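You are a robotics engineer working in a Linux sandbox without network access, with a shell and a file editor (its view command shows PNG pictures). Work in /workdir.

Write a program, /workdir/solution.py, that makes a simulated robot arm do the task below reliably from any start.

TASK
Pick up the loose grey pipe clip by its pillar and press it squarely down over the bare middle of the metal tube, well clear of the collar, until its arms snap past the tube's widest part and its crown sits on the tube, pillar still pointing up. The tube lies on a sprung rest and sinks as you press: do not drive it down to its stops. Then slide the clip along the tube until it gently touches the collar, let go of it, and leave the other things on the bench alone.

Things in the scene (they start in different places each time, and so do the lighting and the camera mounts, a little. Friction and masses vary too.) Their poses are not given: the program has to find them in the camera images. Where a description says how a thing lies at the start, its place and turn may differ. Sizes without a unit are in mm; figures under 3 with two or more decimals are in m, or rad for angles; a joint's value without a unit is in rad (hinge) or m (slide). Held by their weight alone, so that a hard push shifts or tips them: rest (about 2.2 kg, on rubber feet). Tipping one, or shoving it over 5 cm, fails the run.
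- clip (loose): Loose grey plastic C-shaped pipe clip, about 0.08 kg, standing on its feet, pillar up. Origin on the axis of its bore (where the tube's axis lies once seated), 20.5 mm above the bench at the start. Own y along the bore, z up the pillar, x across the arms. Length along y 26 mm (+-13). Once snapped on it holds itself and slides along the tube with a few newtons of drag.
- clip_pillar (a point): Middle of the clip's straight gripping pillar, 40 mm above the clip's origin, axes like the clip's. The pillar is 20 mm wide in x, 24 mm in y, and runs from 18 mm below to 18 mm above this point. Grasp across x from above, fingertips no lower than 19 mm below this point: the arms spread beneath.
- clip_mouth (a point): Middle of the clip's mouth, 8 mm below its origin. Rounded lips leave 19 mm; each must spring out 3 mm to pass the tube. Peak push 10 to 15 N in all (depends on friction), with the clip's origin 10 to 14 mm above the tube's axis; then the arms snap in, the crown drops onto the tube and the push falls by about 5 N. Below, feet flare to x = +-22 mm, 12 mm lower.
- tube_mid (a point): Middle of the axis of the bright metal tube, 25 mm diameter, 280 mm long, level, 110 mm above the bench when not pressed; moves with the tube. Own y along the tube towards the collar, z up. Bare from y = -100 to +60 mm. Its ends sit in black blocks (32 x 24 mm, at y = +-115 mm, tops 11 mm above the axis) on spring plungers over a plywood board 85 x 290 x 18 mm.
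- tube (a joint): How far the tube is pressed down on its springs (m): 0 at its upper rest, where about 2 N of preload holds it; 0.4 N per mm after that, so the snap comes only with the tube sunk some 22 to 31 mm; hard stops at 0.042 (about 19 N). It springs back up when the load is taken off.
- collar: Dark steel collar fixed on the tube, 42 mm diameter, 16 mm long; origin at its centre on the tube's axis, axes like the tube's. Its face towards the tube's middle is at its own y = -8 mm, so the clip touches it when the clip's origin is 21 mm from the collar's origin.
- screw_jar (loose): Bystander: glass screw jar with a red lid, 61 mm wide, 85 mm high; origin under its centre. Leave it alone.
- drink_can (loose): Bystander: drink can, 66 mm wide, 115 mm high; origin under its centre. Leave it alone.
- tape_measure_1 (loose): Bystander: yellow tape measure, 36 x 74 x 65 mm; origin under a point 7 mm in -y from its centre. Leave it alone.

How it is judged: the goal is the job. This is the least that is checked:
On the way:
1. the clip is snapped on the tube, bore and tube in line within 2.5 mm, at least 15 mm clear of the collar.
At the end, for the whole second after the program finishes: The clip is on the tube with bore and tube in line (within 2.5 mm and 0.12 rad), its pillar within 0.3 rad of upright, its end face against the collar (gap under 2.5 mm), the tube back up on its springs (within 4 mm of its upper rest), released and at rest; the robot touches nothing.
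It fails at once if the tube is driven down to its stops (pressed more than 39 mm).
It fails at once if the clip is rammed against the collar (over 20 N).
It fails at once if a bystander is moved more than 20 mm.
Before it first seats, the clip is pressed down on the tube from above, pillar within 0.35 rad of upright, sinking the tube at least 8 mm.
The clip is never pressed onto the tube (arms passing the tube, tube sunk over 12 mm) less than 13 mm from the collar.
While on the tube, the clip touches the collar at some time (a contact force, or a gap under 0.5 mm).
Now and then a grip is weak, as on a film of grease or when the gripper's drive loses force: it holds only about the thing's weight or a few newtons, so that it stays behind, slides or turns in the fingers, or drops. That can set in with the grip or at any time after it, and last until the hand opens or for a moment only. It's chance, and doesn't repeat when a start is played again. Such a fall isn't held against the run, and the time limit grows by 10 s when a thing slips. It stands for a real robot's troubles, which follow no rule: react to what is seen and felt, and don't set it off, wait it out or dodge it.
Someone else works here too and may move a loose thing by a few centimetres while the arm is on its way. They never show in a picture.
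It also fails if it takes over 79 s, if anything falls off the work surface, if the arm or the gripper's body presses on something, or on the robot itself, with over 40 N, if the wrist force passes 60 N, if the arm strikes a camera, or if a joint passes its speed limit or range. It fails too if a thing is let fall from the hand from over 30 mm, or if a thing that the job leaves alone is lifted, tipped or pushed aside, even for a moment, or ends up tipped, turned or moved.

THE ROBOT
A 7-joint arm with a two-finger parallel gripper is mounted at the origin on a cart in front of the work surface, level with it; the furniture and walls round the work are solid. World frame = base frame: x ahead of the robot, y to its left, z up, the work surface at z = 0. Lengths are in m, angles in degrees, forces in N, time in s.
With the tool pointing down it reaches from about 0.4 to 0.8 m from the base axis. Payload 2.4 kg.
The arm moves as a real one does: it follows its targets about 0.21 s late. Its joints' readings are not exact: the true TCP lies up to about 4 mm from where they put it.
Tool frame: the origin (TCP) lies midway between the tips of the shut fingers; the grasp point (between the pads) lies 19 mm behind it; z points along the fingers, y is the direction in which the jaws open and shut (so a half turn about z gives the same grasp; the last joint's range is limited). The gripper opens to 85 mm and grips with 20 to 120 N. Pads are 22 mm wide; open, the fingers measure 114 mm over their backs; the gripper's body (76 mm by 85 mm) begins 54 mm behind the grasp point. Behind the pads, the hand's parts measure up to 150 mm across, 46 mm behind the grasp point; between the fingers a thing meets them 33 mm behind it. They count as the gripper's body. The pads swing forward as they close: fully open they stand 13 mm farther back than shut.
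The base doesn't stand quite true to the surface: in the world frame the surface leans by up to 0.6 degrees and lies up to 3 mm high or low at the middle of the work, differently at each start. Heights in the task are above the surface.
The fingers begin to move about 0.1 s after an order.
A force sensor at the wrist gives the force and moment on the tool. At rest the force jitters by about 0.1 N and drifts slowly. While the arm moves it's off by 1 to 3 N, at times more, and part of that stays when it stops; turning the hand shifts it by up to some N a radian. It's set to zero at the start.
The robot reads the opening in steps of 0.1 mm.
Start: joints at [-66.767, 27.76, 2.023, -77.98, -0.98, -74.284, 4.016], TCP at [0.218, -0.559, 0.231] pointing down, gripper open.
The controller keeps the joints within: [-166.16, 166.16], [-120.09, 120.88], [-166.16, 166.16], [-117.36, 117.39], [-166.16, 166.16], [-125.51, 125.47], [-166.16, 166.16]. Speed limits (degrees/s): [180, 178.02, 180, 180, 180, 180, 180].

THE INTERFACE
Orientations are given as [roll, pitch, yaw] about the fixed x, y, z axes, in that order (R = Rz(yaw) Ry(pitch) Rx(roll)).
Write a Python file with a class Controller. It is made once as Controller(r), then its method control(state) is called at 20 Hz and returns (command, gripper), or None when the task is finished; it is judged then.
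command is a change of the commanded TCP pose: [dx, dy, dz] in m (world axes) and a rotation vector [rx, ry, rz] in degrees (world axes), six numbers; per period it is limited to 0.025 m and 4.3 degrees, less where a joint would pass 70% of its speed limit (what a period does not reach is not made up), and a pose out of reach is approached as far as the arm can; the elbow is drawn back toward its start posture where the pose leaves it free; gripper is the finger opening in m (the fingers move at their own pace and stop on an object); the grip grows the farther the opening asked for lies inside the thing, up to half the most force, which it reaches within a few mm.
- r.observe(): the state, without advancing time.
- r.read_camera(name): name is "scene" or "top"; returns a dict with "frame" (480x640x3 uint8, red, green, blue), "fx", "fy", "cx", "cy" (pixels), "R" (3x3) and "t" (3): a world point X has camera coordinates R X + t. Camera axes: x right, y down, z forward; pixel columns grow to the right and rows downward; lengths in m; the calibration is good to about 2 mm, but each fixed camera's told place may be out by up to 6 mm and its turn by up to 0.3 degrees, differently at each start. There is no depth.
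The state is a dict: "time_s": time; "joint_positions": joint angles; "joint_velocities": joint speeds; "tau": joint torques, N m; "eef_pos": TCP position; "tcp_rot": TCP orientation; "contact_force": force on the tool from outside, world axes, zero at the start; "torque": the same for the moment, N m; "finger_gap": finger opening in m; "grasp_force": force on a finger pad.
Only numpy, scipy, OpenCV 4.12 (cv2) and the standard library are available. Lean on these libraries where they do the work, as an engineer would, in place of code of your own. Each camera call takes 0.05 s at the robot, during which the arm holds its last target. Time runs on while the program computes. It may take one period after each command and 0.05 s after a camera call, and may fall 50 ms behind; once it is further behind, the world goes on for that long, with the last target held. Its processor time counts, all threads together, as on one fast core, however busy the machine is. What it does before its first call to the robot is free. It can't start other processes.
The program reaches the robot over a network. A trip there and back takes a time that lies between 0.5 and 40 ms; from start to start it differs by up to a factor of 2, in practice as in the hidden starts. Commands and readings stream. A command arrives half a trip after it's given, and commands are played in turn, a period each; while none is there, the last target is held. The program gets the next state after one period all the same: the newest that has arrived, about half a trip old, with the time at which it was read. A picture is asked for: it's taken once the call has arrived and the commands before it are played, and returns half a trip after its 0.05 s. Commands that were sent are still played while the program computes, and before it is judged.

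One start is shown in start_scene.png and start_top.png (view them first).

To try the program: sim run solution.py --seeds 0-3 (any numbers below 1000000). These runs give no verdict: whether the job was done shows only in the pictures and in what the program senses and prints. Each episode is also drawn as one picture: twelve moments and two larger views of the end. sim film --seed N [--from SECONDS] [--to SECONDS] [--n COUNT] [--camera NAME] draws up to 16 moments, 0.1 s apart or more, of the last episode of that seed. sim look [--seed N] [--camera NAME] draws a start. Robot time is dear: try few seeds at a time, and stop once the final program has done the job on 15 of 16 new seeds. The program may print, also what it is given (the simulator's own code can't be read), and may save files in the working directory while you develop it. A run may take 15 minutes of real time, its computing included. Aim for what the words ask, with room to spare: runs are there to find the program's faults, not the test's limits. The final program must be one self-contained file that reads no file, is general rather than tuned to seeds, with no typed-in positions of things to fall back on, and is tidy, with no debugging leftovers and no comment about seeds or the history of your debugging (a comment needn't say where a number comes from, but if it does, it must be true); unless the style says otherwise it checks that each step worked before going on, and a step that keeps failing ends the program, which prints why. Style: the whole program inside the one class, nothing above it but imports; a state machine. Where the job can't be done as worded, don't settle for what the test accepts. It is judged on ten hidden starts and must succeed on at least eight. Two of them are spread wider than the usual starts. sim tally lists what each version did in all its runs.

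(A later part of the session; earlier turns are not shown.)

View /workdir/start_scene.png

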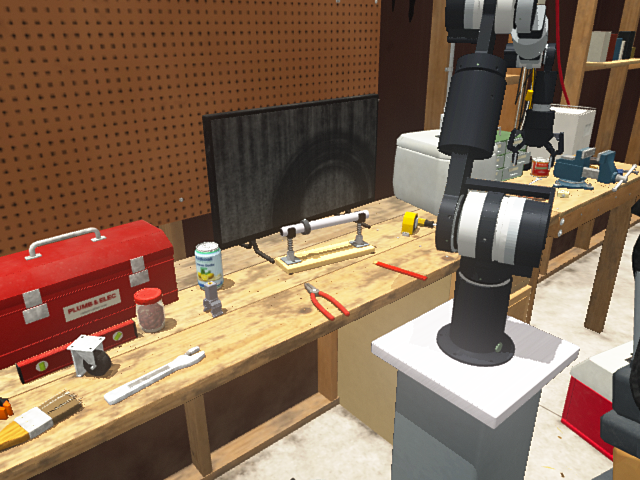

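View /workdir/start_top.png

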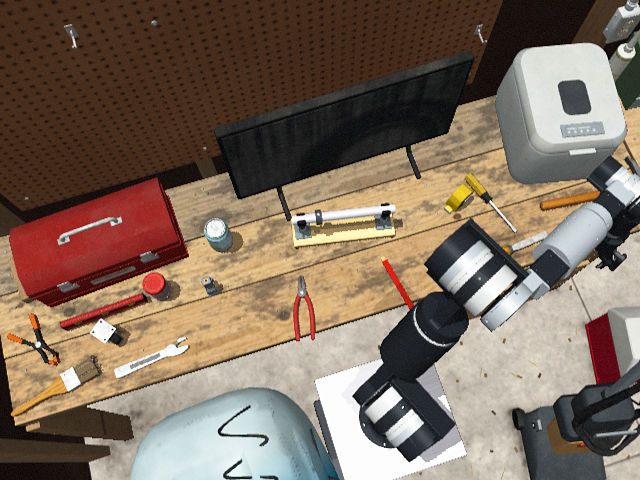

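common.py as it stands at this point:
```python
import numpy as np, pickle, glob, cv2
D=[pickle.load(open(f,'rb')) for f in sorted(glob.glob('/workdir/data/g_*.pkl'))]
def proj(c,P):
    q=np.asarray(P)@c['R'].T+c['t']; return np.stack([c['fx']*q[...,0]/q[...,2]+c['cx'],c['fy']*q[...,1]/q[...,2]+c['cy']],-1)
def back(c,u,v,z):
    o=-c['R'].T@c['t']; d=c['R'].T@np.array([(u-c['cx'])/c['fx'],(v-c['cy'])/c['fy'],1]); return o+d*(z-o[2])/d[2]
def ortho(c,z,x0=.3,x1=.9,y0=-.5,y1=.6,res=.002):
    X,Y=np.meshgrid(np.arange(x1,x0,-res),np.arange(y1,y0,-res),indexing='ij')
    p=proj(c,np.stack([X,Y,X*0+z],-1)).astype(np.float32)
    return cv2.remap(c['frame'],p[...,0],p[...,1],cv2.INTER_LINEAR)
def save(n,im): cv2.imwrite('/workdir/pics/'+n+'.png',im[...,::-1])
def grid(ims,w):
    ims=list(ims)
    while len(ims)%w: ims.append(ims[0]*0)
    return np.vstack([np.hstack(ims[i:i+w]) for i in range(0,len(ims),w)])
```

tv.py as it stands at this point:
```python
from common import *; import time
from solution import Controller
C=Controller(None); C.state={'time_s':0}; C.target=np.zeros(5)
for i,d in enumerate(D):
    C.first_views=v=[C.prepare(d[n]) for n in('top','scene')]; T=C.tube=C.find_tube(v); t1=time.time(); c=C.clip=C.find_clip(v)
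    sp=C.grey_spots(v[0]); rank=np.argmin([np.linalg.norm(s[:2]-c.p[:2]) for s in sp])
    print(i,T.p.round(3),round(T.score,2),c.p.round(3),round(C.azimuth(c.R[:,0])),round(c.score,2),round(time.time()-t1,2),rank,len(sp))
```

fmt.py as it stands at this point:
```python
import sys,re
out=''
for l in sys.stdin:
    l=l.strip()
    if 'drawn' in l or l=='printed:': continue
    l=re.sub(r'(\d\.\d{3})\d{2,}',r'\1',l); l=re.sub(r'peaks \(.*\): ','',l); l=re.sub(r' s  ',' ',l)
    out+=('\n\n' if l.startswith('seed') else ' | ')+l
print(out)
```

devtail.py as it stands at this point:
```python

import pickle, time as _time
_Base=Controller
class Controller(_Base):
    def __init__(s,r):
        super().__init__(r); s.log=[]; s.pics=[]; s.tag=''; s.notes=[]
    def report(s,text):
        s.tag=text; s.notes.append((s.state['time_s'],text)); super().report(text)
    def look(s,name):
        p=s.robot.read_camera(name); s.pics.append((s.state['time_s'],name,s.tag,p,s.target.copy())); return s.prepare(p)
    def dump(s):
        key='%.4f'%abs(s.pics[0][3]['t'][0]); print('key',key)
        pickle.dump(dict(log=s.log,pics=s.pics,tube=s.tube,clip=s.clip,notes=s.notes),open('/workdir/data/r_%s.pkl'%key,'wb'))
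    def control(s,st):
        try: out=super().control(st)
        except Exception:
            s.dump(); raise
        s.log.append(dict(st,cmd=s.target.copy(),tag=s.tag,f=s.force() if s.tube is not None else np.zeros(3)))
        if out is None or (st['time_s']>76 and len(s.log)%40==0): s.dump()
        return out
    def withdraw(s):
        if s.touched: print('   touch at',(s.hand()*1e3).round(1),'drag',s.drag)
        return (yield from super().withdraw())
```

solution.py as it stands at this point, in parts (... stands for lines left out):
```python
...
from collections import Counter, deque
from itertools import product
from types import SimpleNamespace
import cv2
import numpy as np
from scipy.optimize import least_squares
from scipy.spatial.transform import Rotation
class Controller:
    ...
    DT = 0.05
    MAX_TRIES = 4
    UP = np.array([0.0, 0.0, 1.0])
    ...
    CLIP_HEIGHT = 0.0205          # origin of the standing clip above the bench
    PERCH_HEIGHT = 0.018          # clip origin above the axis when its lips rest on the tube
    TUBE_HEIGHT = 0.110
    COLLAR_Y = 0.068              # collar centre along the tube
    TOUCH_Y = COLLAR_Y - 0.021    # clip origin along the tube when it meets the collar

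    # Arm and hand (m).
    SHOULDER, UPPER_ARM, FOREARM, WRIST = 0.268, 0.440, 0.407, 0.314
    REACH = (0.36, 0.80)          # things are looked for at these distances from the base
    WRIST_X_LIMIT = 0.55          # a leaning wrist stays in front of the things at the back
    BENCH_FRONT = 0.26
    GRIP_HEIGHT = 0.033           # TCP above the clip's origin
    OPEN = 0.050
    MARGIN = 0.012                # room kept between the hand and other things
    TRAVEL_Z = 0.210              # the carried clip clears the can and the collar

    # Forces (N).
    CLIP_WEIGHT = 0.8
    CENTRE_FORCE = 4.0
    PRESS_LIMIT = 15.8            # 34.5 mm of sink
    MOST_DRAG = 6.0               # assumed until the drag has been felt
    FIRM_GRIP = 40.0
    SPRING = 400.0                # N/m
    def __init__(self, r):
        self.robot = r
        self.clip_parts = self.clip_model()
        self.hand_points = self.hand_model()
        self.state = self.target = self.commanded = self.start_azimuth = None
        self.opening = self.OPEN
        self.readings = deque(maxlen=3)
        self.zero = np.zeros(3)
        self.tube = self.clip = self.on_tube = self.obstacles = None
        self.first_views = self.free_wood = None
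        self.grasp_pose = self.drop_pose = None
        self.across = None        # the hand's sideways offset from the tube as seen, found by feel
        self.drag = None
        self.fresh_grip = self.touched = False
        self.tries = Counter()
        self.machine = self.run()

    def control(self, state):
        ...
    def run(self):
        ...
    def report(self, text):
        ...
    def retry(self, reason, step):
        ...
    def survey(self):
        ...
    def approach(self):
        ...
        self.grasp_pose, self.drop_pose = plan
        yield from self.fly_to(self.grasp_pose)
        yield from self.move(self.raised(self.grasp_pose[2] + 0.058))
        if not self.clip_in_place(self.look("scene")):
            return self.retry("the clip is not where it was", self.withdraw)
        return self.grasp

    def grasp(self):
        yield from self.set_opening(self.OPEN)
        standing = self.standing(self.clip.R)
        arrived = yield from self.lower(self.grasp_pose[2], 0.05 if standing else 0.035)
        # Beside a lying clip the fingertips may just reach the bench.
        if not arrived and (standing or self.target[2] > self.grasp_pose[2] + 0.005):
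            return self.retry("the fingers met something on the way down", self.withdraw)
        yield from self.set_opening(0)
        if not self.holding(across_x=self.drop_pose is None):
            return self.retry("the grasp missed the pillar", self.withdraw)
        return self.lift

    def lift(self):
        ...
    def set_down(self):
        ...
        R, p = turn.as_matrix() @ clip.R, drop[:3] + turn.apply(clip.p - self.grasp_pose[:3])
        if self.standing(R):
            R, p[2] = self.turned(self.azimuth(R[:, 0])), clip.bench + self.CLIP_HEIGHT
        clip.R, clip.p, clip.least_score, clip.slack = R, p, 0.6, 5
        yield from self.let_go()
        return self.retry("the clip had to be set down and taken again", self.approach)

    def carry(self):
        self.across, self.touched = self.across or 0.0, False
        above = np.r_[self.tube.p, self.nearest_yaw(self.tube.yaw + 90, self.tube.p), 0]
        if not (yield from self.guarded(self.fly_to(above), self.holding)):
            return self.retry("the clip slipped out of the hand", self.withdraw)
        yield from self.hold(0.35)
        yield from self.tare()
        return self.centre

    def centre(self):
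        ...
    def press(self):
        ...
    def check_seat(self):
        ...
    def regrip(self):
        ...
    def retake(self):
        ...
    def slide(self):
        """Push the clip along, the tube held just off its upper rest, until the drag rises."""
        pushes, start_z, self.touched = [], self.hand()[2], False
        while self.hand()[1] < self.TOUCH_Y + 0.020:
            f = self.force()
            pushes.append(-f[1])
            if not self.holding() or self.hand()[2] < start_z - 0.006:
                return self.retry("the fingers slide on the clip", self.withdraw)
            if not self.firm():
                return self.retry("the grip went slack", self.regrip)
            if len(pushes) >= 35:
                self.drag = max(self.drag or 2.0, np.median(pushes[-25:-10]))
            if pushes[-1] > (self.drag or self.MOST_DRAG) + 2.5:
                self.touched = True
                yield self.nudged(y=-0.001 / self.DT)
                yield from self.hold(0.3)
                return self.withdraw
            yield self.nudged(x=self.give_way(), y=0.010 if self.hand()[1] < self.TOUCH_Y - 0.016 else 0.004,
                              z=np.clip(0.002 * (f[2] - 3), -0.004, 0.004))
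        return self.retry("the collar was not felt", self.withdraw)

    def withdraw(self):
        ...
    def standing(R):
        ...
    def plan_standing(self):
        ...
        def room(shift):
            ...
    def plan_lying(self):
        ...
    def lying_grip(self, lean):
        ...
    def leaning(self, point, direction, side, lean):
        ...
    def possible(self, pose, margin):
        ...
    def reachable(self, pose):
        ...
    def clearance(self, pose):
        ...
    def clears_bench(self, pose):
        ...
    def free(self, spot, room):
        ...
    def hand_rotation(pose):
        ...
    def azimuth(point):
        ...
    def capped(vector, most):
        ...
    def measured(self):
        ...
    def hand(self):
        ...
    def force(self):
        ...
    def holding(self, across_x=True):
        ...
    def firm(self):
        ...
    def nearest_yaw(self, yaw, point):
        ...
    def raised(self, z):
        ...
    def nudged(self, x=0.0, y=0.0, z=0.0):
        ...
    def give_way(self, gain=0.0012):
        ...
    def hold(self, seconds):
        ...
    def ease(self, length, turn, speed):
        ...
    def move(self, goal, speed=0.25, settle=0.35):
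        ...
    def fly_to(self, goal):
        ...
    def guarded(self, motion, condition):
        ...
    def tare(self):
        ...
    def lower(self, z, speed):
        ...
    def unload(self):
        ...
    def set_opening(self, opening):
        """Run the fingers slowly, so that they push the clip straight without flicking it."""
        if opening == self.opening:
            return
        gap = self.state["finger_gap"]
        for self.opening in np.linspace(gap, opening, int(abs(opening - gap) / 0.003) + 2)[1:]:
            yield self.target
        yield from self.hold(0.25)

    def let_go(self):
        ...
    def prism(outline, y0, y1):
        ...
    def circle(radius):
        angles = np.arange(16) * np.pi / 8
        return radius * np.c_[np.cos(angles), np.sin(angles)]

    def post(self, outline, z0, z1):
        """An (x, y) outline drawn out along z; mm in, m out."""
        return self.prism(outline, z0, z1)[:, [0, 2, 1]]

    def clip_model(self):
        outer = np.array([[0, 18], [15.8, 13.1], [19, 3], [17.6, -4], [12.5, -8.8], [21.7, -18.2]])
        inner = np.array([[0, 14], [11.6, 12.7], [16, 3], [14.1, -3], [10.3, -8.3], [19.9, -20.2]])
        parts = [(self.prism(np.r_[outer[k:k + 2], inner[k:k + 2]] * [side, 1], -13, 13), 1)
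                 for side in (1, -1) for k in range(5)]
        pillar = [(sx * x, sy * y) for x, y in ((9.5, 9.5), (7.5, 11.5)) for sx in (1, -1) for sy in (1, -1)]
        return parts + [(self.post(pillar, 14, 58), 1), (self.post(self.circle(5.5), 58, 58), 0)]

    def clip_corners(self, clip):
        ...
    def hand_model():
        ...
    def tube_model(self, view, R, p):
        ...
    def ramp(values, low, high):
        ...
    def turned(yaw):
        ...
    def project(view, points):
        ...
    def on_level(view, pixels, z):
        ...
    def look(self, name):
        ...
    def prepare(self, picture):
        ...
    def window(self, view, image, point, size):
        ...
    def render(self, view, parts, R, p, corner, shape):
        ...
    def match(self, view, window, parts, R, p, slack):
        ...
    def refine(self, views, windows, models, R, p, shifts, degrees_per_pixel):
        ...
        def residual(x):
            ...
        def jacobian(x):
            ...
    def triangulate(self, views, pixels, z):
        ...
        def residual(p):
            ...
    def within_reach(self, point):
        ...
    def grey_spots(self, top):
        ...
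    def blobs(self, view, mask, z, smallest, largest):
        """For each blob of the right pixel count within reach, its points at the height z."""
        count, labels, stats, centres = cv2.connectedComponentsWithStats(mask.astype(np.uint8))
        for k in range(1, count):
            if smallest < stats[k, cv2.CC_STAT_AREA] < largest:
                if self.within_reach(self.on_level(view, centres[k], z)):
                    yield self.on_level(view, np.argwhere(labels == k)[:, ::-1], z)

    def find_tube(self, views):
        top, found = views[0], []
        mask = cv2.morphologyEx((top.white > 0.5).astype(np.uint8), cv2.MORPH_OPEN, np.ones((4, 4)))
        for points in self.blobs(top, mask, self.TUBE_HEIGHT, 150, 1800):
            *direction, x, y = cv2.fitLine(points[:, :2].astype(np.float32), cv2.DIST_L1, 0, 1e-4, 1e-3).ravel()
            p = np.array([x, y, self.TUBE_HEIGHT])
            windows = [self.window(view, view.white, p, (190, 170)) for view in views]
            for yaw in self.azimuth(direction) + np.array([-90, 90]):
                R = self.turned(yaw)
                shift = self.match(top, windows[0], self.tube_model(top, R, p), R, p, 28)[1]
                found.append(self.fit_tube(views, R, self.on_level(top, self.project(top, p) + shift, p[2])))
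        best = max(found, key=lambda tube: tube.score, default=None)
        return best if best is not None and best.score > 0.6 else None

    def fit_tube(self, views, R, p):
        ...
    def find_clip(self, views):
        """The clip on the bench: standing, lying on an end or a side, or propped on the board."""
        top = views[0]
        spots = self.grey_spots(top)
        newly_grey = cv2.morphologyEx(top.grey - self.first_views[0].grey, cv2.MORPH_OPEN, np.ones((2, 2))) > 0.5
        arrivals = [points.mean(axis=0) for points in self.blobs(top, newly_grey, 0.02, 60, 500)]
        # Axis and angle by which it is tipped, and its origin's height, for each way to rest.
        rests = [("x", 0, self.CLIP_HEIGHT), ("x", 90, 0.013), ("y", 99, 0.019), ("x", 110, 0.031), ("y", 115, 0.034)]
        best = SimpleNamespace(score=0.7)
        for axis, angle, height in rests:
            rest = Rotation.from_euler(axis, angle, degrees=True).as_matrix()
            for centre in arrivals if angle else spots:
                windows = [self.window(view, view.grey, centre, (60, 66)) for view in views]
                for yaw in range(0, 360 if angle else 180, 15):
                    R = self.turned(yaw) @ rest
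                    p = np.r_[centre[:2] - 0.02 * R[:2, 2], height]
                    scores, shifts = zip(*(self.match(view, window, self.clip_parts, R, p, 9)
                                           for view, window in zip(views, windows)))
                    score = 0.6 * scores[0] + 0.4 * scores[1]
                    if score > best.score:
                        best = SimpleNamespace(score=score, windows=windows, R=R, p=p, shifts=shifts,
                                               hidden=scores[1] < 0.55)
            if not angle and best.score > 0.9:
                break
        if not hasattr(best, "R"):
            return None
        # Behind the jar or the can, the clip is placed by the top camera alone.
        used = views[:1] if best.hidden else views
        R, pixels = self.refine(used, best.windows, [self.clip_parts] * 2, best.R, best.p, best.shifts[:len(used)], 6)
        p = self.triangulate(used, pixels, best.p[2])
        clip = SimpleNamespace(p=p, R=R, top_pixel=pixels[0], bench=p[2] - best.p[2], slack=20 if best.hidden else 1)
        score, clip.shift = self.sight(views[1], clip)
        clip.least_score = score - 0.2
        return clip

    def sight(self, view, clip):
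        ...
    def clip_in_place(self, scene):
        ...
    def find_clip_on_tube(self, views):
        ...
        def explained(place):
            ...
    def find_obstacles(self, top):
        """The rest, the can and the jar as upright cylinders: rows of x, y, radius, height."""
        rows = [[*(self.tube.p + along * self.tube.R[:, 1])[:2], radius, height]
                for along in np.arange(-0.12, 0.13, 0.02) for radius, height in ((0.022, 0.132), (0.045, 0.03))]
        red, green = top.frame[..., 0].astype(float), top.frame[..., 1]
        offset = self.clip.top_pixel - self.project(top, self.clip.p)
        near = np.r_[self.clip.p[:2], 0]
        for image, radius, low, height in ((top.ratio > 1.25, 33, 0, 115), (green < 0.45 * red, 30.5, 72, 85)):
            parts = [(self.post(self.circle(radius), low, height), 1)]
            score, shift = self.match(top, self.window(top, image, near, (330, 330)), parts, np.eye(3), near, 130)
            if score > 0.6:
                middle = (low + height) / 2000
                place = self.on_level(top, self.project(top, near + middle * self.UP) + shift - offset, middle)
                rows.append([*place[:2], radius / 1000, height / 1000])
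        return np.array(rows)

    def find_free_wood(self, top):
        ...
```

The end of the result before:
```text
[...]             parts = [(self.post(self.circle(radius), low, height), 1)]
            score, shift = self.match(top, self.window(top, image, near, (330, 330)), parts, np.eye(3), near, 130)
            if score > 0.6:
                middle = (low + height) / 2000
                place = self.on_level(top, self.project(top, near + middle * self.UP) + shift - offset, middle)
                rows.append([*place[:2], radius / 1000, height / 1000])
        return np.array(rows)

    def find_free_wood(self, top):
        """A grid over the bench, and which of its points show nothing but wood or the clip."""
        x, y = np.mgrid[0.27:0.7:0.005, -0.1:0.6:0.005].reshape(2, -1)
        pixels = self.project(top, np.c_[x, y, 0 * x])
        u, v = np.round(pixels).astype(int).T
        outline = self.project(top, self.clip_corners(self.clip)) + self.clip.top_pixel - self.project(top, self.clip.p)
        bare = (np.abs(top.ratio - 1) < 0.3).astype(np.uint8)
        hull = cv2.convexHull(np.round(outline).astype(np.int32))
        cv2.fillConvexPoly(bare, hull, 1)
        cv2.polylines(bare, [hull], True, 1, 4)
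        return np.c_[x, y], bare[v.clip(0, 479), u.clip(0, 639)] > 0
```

```bash
cd /workdir; python3 - <<'E'
s=open('solution.py').read()
def rep(a,b):
    global s
    assert a in s,a
    s=s.replace(a,b)
rep("        self.drag = None\n","")
rep("pushes, start_z, self.touched = [], self.hand()[2], False","pushes, drag, start_z = [], None, self.hand()[2]\n        self.touched = False")
rep("self.drag = max(self.drag or 2.0,","drag = max(drag or 2.0,")
rep("(self.drag or self.MOST_DRAG)","(drag or self.MOST_DRAG)")
rep('"""The rest, the can and the jar as upright cylinders: rows of x, y, radius, height."""','"""The rest, can, jar and toolbox as upright cylinders: rows of x, y, radius, height."""')
rep("        red, green = top.frame[..., 0].astype(float), top.frame[..., 1]\n","        red = (top.frame[..., 1] < 0.45 * top.frame[..., 0]).astype(np.uint8)\n")
rep("(green < 0.45 * red, 30.5","(red, 30.5")
rep('''        return np.array(rows)
''','''        # The toolbox is the only red thing broader than the jar's lid.
        broad = cv2.morphologyEx(red, cv2.MORPH_OPEN, cv2.getStructuringElement(cv2.MORPH_ELLIPSE, (29, 29)))
        toolbox = red & cv2.dilate(broad, np.ones((11, 11)))
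        points = self.on_level(top, 3 * np.argwhere(toolbox[::3, ::3])[:, ::-1] - offset, 0)
        rows += [[x, y, 0.005, 0.17] for x, y, _ in points[np.linalg.norm(points - near, axis=1) < 0.2]]
        return np.array(rows)
''')
rep("    BENCH_FRONT = 0.26\n","    BENCH_FRONT = 0.26            # x of the bench's front edge\n")
rep('''        for self.opening in np.linspace(gap, opening, int(abs(opening - gap) / 0.003) + 2)[1:]:
''','''        for width in np.linspace(gap, opening, int(abs(opening - gap) / 0.003) + 2)[1:]:
            self.opening = width
''')
rep("SimpleNamespace(score=0.7)","SimpleNamespace(score=0.7, R=None)"); rep('if not hasattr(best, "R"):','if best.R is None:')
rep('''    def clip_model(self):
''','''    def clip_model(self):
        """The arms, the pillar and, last, the brass insert in its top, which is not grey."""
''')
rep('''    def carry(self):
''','''    def carry(self):
        """Bring the clip over the tube's middle, its bore along the tube."""
''')
rep('''    def grasp(self):
''','''    def grasp(self):
        """Go down round the pillar and shut the fingers on it."""
''')
rep('''    def find_tube(self, views):
''','''    def find_tube(self, views):
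        """Try every bright blob as the tube, either way round."""
''')
open('solution.py','w').write(s)
E
sed -i "s/,'drag',s.drag//" devtail.py
cat > tv.py <<'E'
from common import *; import time
from solution import Controller
C=Controller(None); C.state={'time_s':0}; C.target=np.zeros(5); ims=[]
for i,d in enumerate(D):
    C.first_views=v=[C.prepare(d[n]) for n in('top','scene')]; T=C.tube=C.find_tube(v); c=C.clip=C.find_clip(v); t=time.time()
    o=C.obstacles=C.find_obstacles(v[0]); C.free_wood=C.find_free_wood(v[0]); pl=C.plan_standing()
    print(i,len(o),round(C.clearance(pl[0]),3),pl[1] is not None,round(time.time()-t,2),end=' ; ')
    im=ortho(d['top'],0,.3,.75,.05,.65,.002).copy(); f=lambda x,y:(int((.65-y)/.002),int((.75-x)/.002))
    for x,y,r,h in o: cv2.circle(im,f(x,y),int(r/.002),(0,255,0))
    for p in C.hand_rotation(pl[0]).apply(C.hand_points)+pl[0][:3]:
        if p[2]<.16: cv2.circle(im,f(*p[:2]),0,(0,0,255))
    ims.append(im)
save('t',grid(ims,6))
E
python3 tv.py
```

View /workdir/pics/t.png

```text
0 28 0.099 False 0.02 ; 1 192 0.02 False 0.02 ; 2 75 0.014 False 0.02 ; 3 28 0.05 False 0.02 ; 4 28 0.093 False 0.02 ; 5 79 0.046 False 0.02 ; 6 57 0.02 True 0.05 ; 7 61 0.061 False 0.02 ; 8 107 0.01 False 0.06 ; 9 35 0.041 False 0.02 ; 10 28 0.075 False 0.02 ; 11 114 0.034 False 0.02 ; 12 40 0.061 False 0.02 ; 13 81 0.054 False 0.02 ; 14 130 0.042 False 0.02 ; 15 28 0.022 False 0.02 ; 16 31 0.046 False 0.02 ; 17 28 0.081 False 0.01 ; 18 90 0.018 True 0.04 ; 19 28 0.023 True 0.03 ; 20 28 0.126 False 0.01 ; 21 38 0.072 False 0.02 ; 22 28 0.116 False 0.02 ; 23 165 0.016 False 0.02 ;
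```

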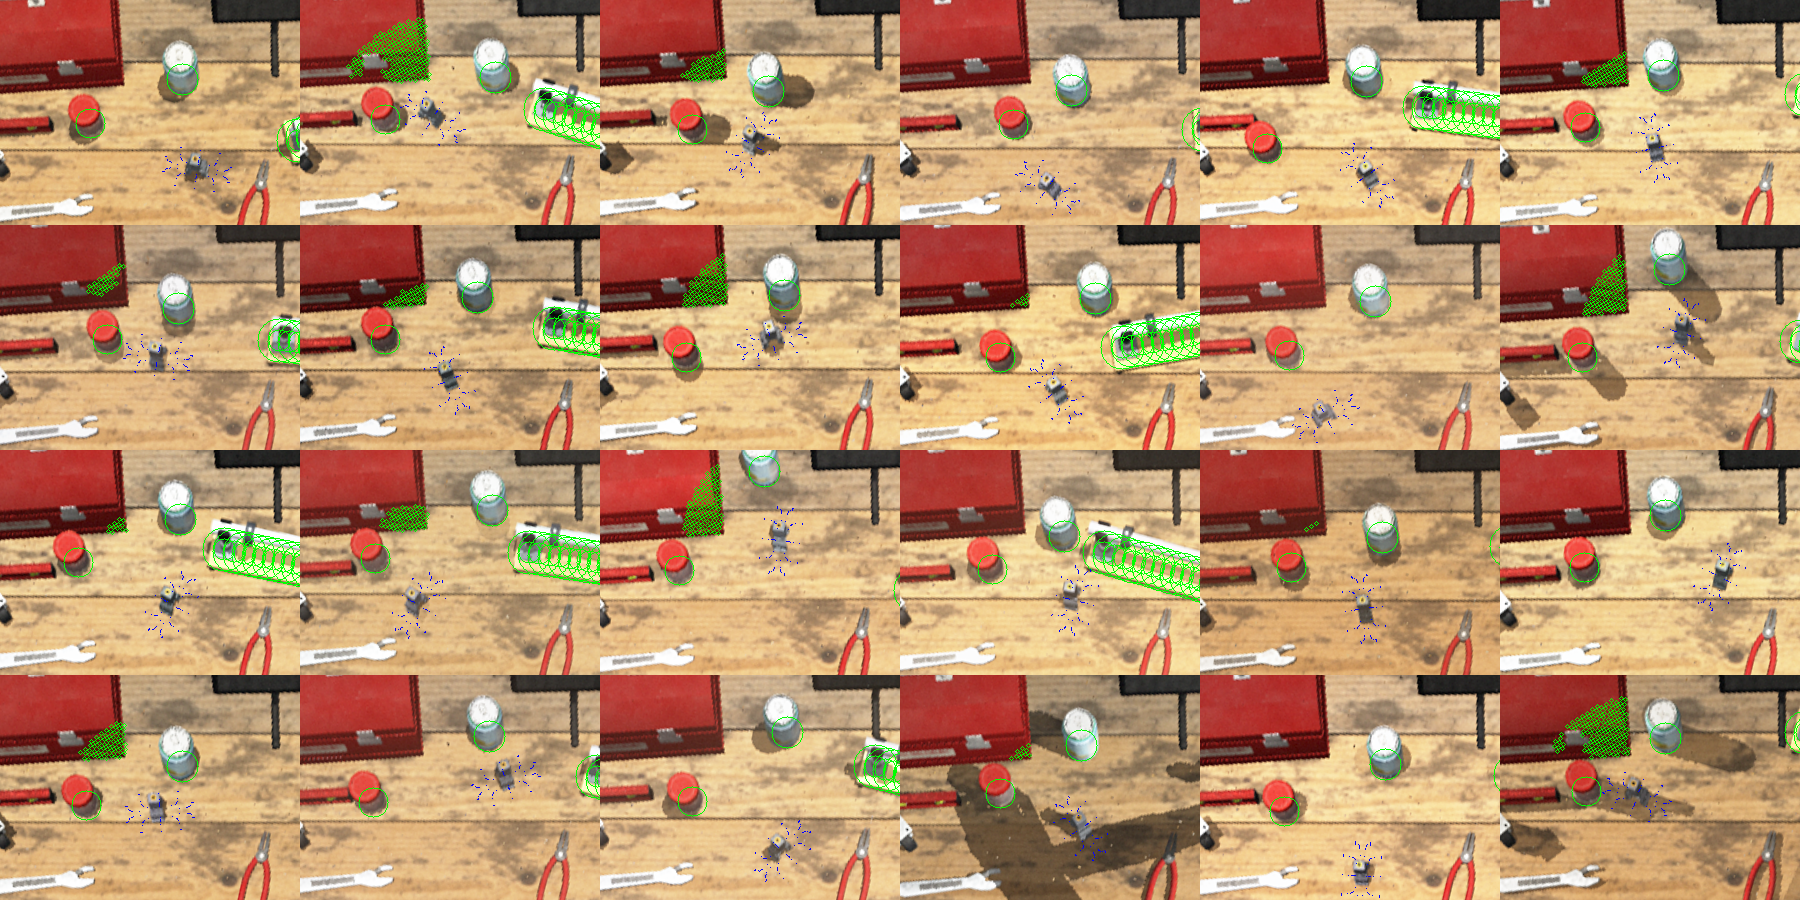

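```bash
cd /workdir; sim run solution.py --seeds 1000-1015 > final.log; python3 fmt.py < final.log; grep drawn final.log | head -3
```

```text


seed 1000: ran (67.35 s, 1.23 s of it while the program computed) | {'wrist_N': 13.67, 'joint_speed': 0.39}; upsets: ['clip was moved 30 mm at 3.3 s'] | 0.0 survey | 0.0 approach | 5.1 the clip is not where it was | 5.1 withdraw | 8.5 survey | 8.6 approach | 12.5 grasp | 16.0 lift | 17.6 the grip went slack | 17.6 grasp | 20.2 lift | 20.4 set_down | 25.3 the clip had to be set down and taken again | 25.3 approach | 28.4 grasp | 32.2 lift | 33.3 carry | 35.7 centre | 39.4 press | 40.8 the clip slides up in the fingers | 40.8 regrip | 43.5 check_seat | 46.0 centre | 47.8 press | 52.3 the push falls from 14.7 N | 52.3 check_seat | 54.7 slide | 62.1 withdraw | 65.7 survey | 65.7 done: the clip is on the tube, upright and against the collar

seed 1001: ran (55.07 s, 1.25 s of it while the program computed) | {'wrist_N': 12.9, 'joint_speed': 0.39}; upsets: ['clip was moved 31 mm at 3.6 s'] | 0.0 survey | 0.0 approach | 5.0 the clip is not where it was | 5.0 withdraw | 8.4 survey | 8.5 approach | 12.9 grasp | 16.3 lift | 16.4 set_down | 21.4 the clip had to be set down and taken again | 21.4 approach | 24.5 grasp | 28.4 lift | 29.4 carry | 31.7 centre | 35.9 press | 39.1 the push falls from 12.2 N | 39.1 check_seat | 41.6 slide | 49.7 withdraw | 53.4 survey | 53.5 done: the clip is on the tube, upright and against the collar

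seed 1002: ran (36.57 s, 0.82 s of it while the program computed) | {'wrist_N': 13.45, 'joint_speed': 0.37} | 0.0 survey | 0.0 approach | 5.4 grasp | 8.8 lift | 9.9 carry | 12.2 centre | 16.4 press | 20.7 the push falls from 14.0 N | 20.7 check_seat | 23.3 slide | 31.3 withdraw | 34.9 survey | 34.9 done: the clip is on the tube, upright and against the collar

seed 1003: ran (57.72 s, 1.29 s of it while the program computed) | {'wrist_N': 13.1, 'joint_speed': 0.38}; upsets: ['clip was moved 34 mm at 3.9 s'] | 0.0 survey | 0.0 approach | 5.7 the clip is not where it was | 5.7 withdraw | 9.2 survey | 9.3 approach | 13.4 grasp | 16.9 lift | 17.0 set_down | 21.8 the clip had to be set down and taken again | 21.8 approach | 24.9 grasp | 28.8 lift | 29.8 carry | 32.9 centre | 38.3 press | 42.4 the push falls from 14.0 N | 42.4 check_seat | 45.5 slide | 52.5 withdraw | 56.0 survey | 56.1 done: the clip is on the tube, upright and against the collar

seed 1004: ran (42.0 s, 1.22 s of it while the program computed) | {'wrist_N': 12.18, 'joint_speed': 0.31}; upsets: ['clip was moved 32 mm at 4.1 s'] | 0.0 survey | 0.0 approach | 5.7 the clip is not where it was | 5.7 withdraw | 9.3 survey | 9.4 approach | 13.4 grasp | 16.8 lift | 17.9 carry | 20.6 centre | 24.2 press | 27.6 the push falls from 12.9 N | 27.6 check_seat | 29.8 slide | 36.8 withdraw | 40.4 survey | 40.4 done: the clip is on the tube, upright and against the collar

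seed 1005: ran (35.82 s, 0.78 s of it while the program computed) | {'wrist_N': 12.29, 'joint_speed': 0.52} | 0.0 survey | 0.0 approach | 5.1 grasp | 8.5 lift | 9.6 carry | 11.9 centre | 17.7 press | 21.3 the push falls from 13.2 N | 21.3 check_seat | 23.8 slide | 30.6 withdraw | 34.2 survey | 34.2 done: the clip is on the tube, upright and against the collar

seed 1006: ran (42.18 s, 1.29 s of it while the program computed) | {'wrist_N': 12.37, 'joint_speed': 0.21}; upsets: ['clip was moved 27 mm at 4.2 s'] | 0.0 survey | 0.0 approach | 5.8 the clip is not where it was | 5.8 withdraw | 9.3 survey | 9.3 approach | 13.3 grasp | 16.8 lift | 17.8 carry | 20.6 centre | 23.9 press | 27.2 the push falls from 13.0 N | 27.2 check_seat | 29.6 slide | 37.0 withdraw | 40.5 survey | 40.6 done: the clip is on the tube, upright and against the collar

seed 1007: ran (50.28 s, 1.35 s of it while the program computed) | {'wrist_N': 12.3, 'joint_speed': 0.27}; upsets: ['clip was moved 19 mm at 3.7 s'] | 0.0 survey | 0.0 approach | 5.5 the clip is not where it was | 5.5 withdraw | 8.8 survey | 8.9 approach | 12.8 grasp | 16.2 lift | 17.9 the grip went slack | 17.9 grasp | 20.6 lift | 22.2 the grip went slack | 22.2 grasp | 24.9 lift | 26.0 carry | 28.5 centre | 32.2 press | 35.7 the push falls from 13.1 N | 35.7 check_seat | 38.1 slide | 45.0 withdraw | 48.6 survey | 48.7 done: the clip is on the tube, upright and against the collar

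seed 1008: ran (41.48 s, 1.29 s of it while the program computed) | {'wrist_N': 11.7, 'joint_speed': 0.28}; upsets: ['clip was moved 19 mm at 3.6 s'] | 0.0 survey | 0.0 approach | 5.3 the clip is not where it was | 5.3 withdraw | 8.8 survey | 8.8 approach | 12.8 grasp | 16.2 lift | 17.2 carry | 19.5 centre | 23.3 press | 26.5 the push falls from 12.4 N | 26.5 check_seat | 28.9 slide | 36.0 withdraw | 39.8 survey | 39.9 done: the clip is on the tube, upright and against the collar

seed 1009: ran (43.06 s, 1.22 s of it while the program computed) | {'wrist_N': 11.54, 'joint_speed': 0.53}; upsets: ['clip was moved 32 mm at 3.8 s'] | 0.0 survey | 0.0 approach | 5.5 the clip is not where it was | 5.5 withdraw | 8.6 survey | 8.7 approach | 12.4 grasp | 15.8 lift | 16.8 carry | 19.4 centre | 23.1 press | 26.4 the push falls from 12.8 N | 26.4 check_seat | 28.6 slide | 37.7 withdraw | 41.4 survey | 41.4 done: the clip is on the tube, upright and against the collar

seed 1010: ran (38.75 s, 0.97 s of it while the program computed) | {'wrist_N': 13.64, 'joint_speed': 0.22} | 0.0 survey | 0.0 approach | 5.4 grasp | 8.9 lift | 9.9 carry | 12.1 centre | 18.3 press | 22.7 the push falls from 14.4 N | 22.7 check_seat | 25.3 slide | 33.6 withdraw | 37.1 survey | 37.2 done: the clip is on the tube, upright and against the collar

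seed 1011: ran (42.48 s, 1.12 s of it while the program computed) | {'wrist_N': 12.58, 'joint_speed': 0.23}; upsets: ['clip was moved 32 mm at 3.6 s'] | 0.0 survey | 0.0 approach | 5.2 the clip is not where it was | 5.2 withdraw | 8.3 survey | 8.4 approach | 12.1 grasp | 15.5 lift | 16.6 carry | 19.1 centre | 25.1 press | 28.8 the push falls from 13.4 N | 28.8 check_seat | 31.4 slide | 37.2 withdraw | 40.8 survey | 40.9 done: the clip is on the tube, upright and against the collar

seed 1012: ran (36.28 s, 0.89 s of it while the program computed) | {'wrist_N': 12.52, 'joint_speed': 0.2} | 0.0 survey | 0.0 approach | 5.2 grasp | 8.7 lift | 9.7 carry | 12.2 centre | 15.4 press | 19.1 the push falls from 13.2 N | 19.1 check_seat | 22.0 slide | 31.0 withdraw | 34.6 survey | 34.7 done: the clip is on the tube, upright and against the collar

seed 1013: ran (57.53 s, 1.15 s of it while the program computed) | {'wrist_N': 12.78, 'joint_speed': 0.38}; upsets: ['clip was moved 30 mm at 3.8 s'] | 0.0 survey | 0.0 approach | 5.3 the clip is not where it was | 5.3 withdraw | 8.9 survey | 8.9 approach | 13.1 grasp | 16.5 lift | 16.7 set_down | 21.5 the clip had to be set down and taken again | 21.5 approach | 24.5 grasp | 28.4 lift | 29.4 carry | 31.9 centre | 38.2 press | 42.0 the push falls from 13.8 N | 42.0 check_seat | 44.6 slide | 52.2 withdraw | 55.9 survey | 55.9 done: the clip is on the tube, upright and against the collar

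seed 1014: ran (47.57 s, 0.82 s of it while the program computed) | {'wrist_N': 12.33, 'joint_speed': 0.39} | 0.0 survey | 0.0 approach | 5.3 grasp | 8.7 lift | 8.9 set_down | 13.8 the clip had to be set down and taken again | 13.8 approach | 16.9 grasp | 20.7 lift | 21.8 carry | 24.1 centre | 29.0 press | 32.4 the push falls from 12.9 N | 32.4 check_seat | 35.3 slide | 42.4 withdraw | 45.9 survey | 46.0 done: the clip is on the tube, upright and against the collar

seed 1015: ran (47.1 s, 1.43 s of it while the program computed) | {'wrist_N': 12.73, 'joint_speed': 0.29}; upsets: ['clip was moved 29 mm at 4.1 s'] | 0.0 survey | 0.0 approach | 5.8 the clip is not where it was | 5.8 withdraw | 9.0 survey | 9.0 approach | 12.8 grasp | 16.2 lift | 17.2 carry | 20.1 centre | 29.5 press | 33.3 the push falls from 13.5 N | 33.3 check_seat | 36.0 slide | 41.7 withdraw | 45.4 survey | 45.5 done: the clip is on the tube, upright and against the collar | 16 run
seed 1000 drawn, picture: /workdir/pics/film_81_1000.png
seed 1001 drawn, picture: /workdir/pics/film_81_1001.png
seed 1002 drawn, picture: /workdir/pics/film_81_1002.png
```

```bash
cd /workdir; python3 - <<'E'
import cv2,numpy as np
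from common import grid
A=[];B=[]
for s in range(1000,1016):
    im=cv2.imread(f'pics/film_81_{s}.png')
    e=im[675:,600:][175:275,225:395]; e=cv2.resize((255*(e/255.)**.7).astype(np.uint8),None,fx=2.6,fy=2.6,interpolation=cv2.INTER_CUBIC); cv2.putText(e,str(s),(4,16),0,.6,(0,255,0)); A.append(e)
    a=im[:225,:300][95:175,45:205]; b=im[450:675,900:][95:175,45:205]
    B.append(cv2.resize(np.clip(cv2.absdiff(a,b).astype(int)*4+a//4,0,255).astype(np.uint8),(e.shape[1],220),interpolation=cv2.INTER_NEAREST))
cv2.imwrite('pics/ends.png',grid(A,4)); cv2.imwrite('pics/diffs.png',grid(B,4))
E
sim tally | tail -8
```

View /workdir/pics/ends.png

View /workdir/pics/diffs.png

```text
version 5, dev.py: 12 runs, on seeds 2-13; peak wrist force 14 N, highest fall 0 mm, largest shift of a thing to be left alone 0 mm
version 6, dev.py: 4 runs, on seeds 4-7; peak wrist force 26 N, highest fall 134 mm, largest shift of a thing to be left alone 0 mm
version 7, dev.py: 4 runs, on seeds 4-7; peak wrist force 18 N, highest fall 134 mm, largest shift of a thing to be left alone 0 mm
version 8, dev.py: 5 runs, on seeds 4-5,7,11-12; peak wrist force 14 N, highest fall 19 mm, largest shift of a thing to be left alone 0 mm
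version 9, dev.py: 2 runs, on seeds 4,7; peak wrist force 12 N, highest fall 41 mm, largest shift of a thing to be left alone 0 mm
version 10, dev.py: 1 runs, on seeds 12; peak wrist force 12 N, highest fall 0 mm, largest shift of a thing to be left alone 0 mm
version 11, dev.py: 10 runs, on seeds 14-23; peak wrist force 14 N, highest fall 0 mm, largest shift of a thing to be left alone 0 mm
version 12, solution.py as it stands: 16 runs, on seeds 1000-1015; peak wrist force 14 N, highest fall 1 mm, largest shift of a thing to be left alone 0 mm
```

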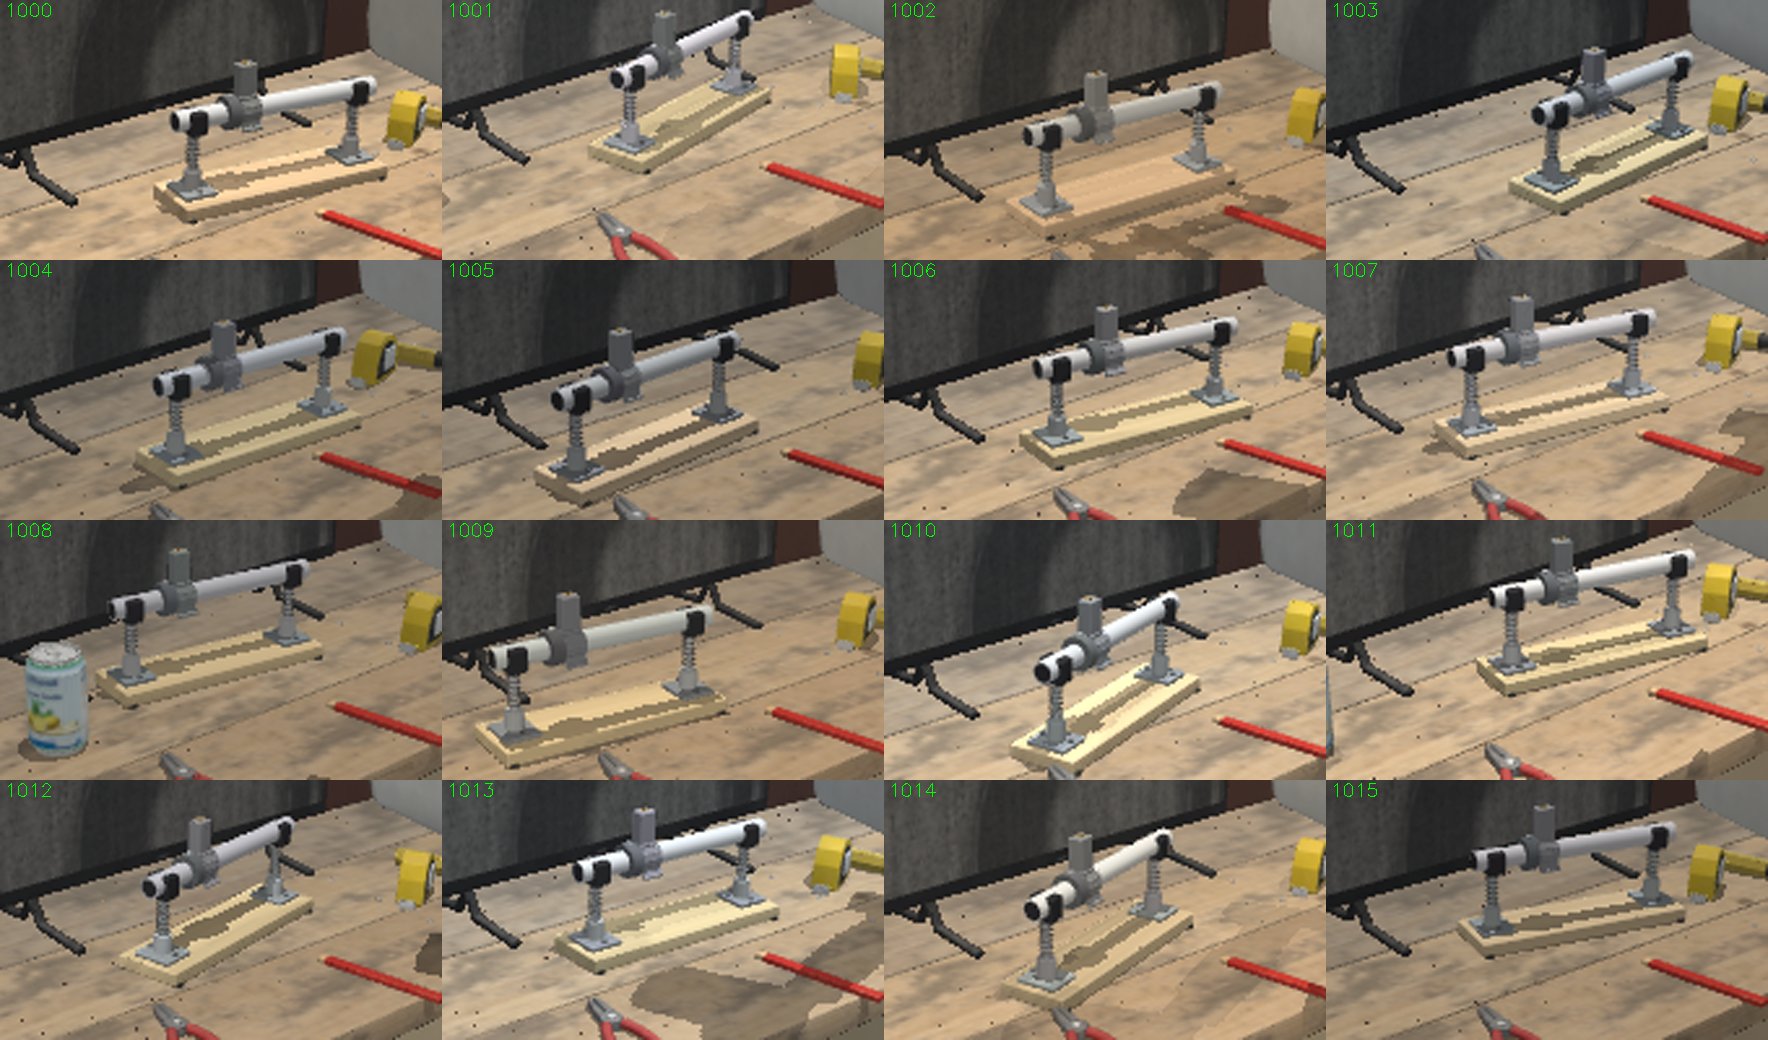

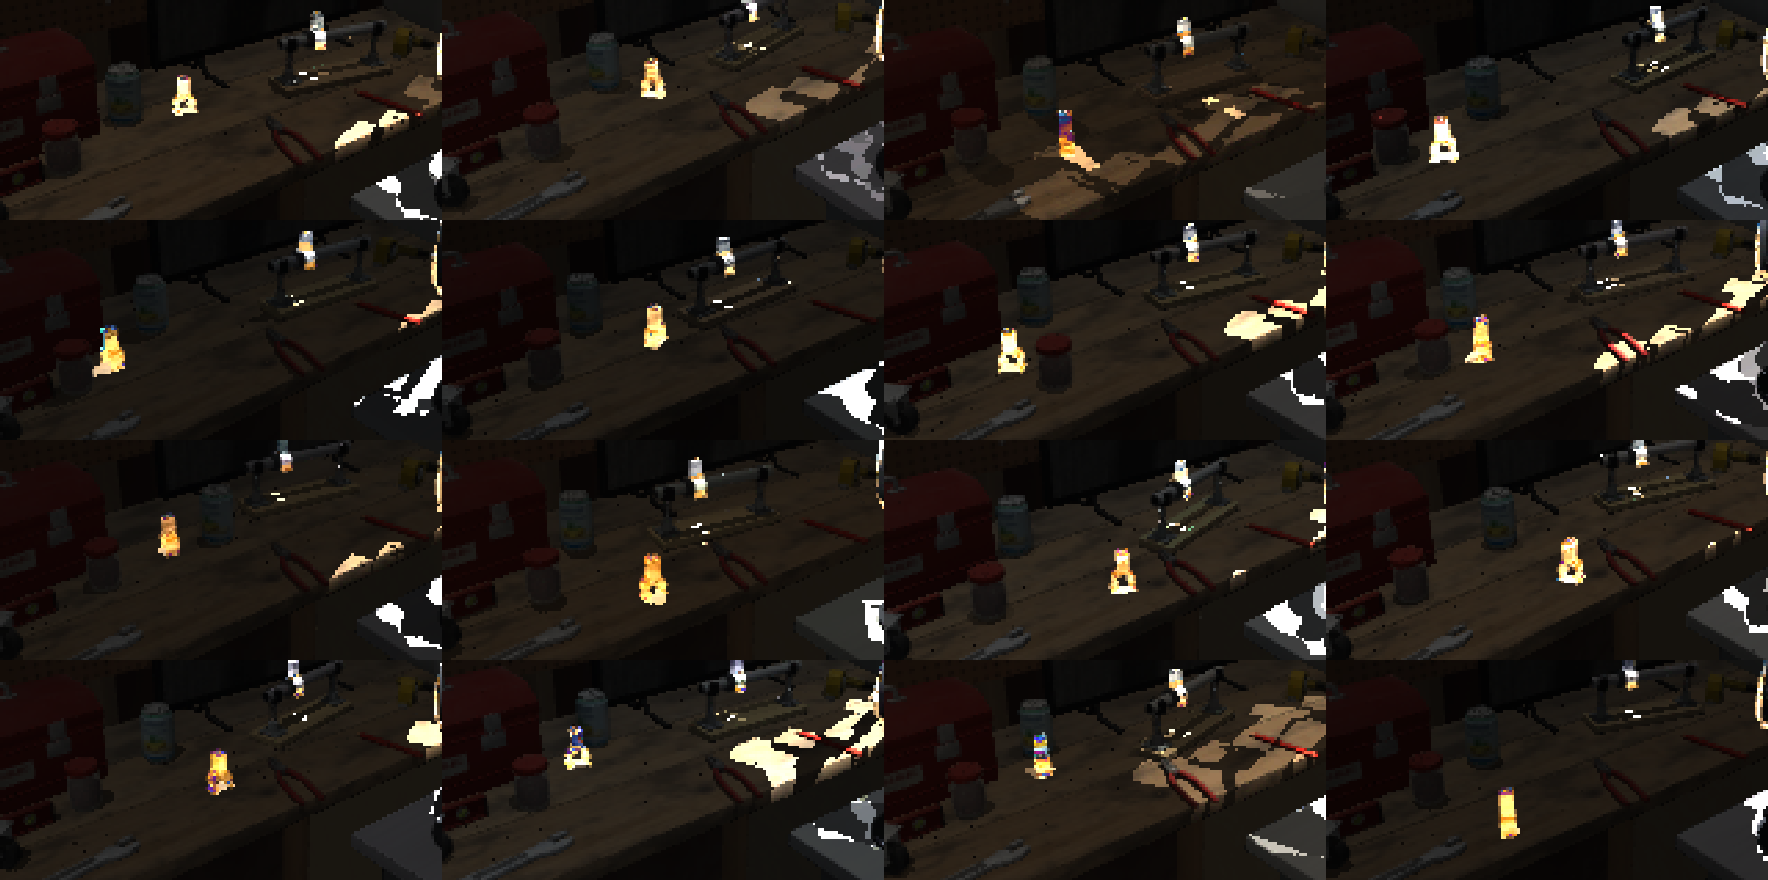

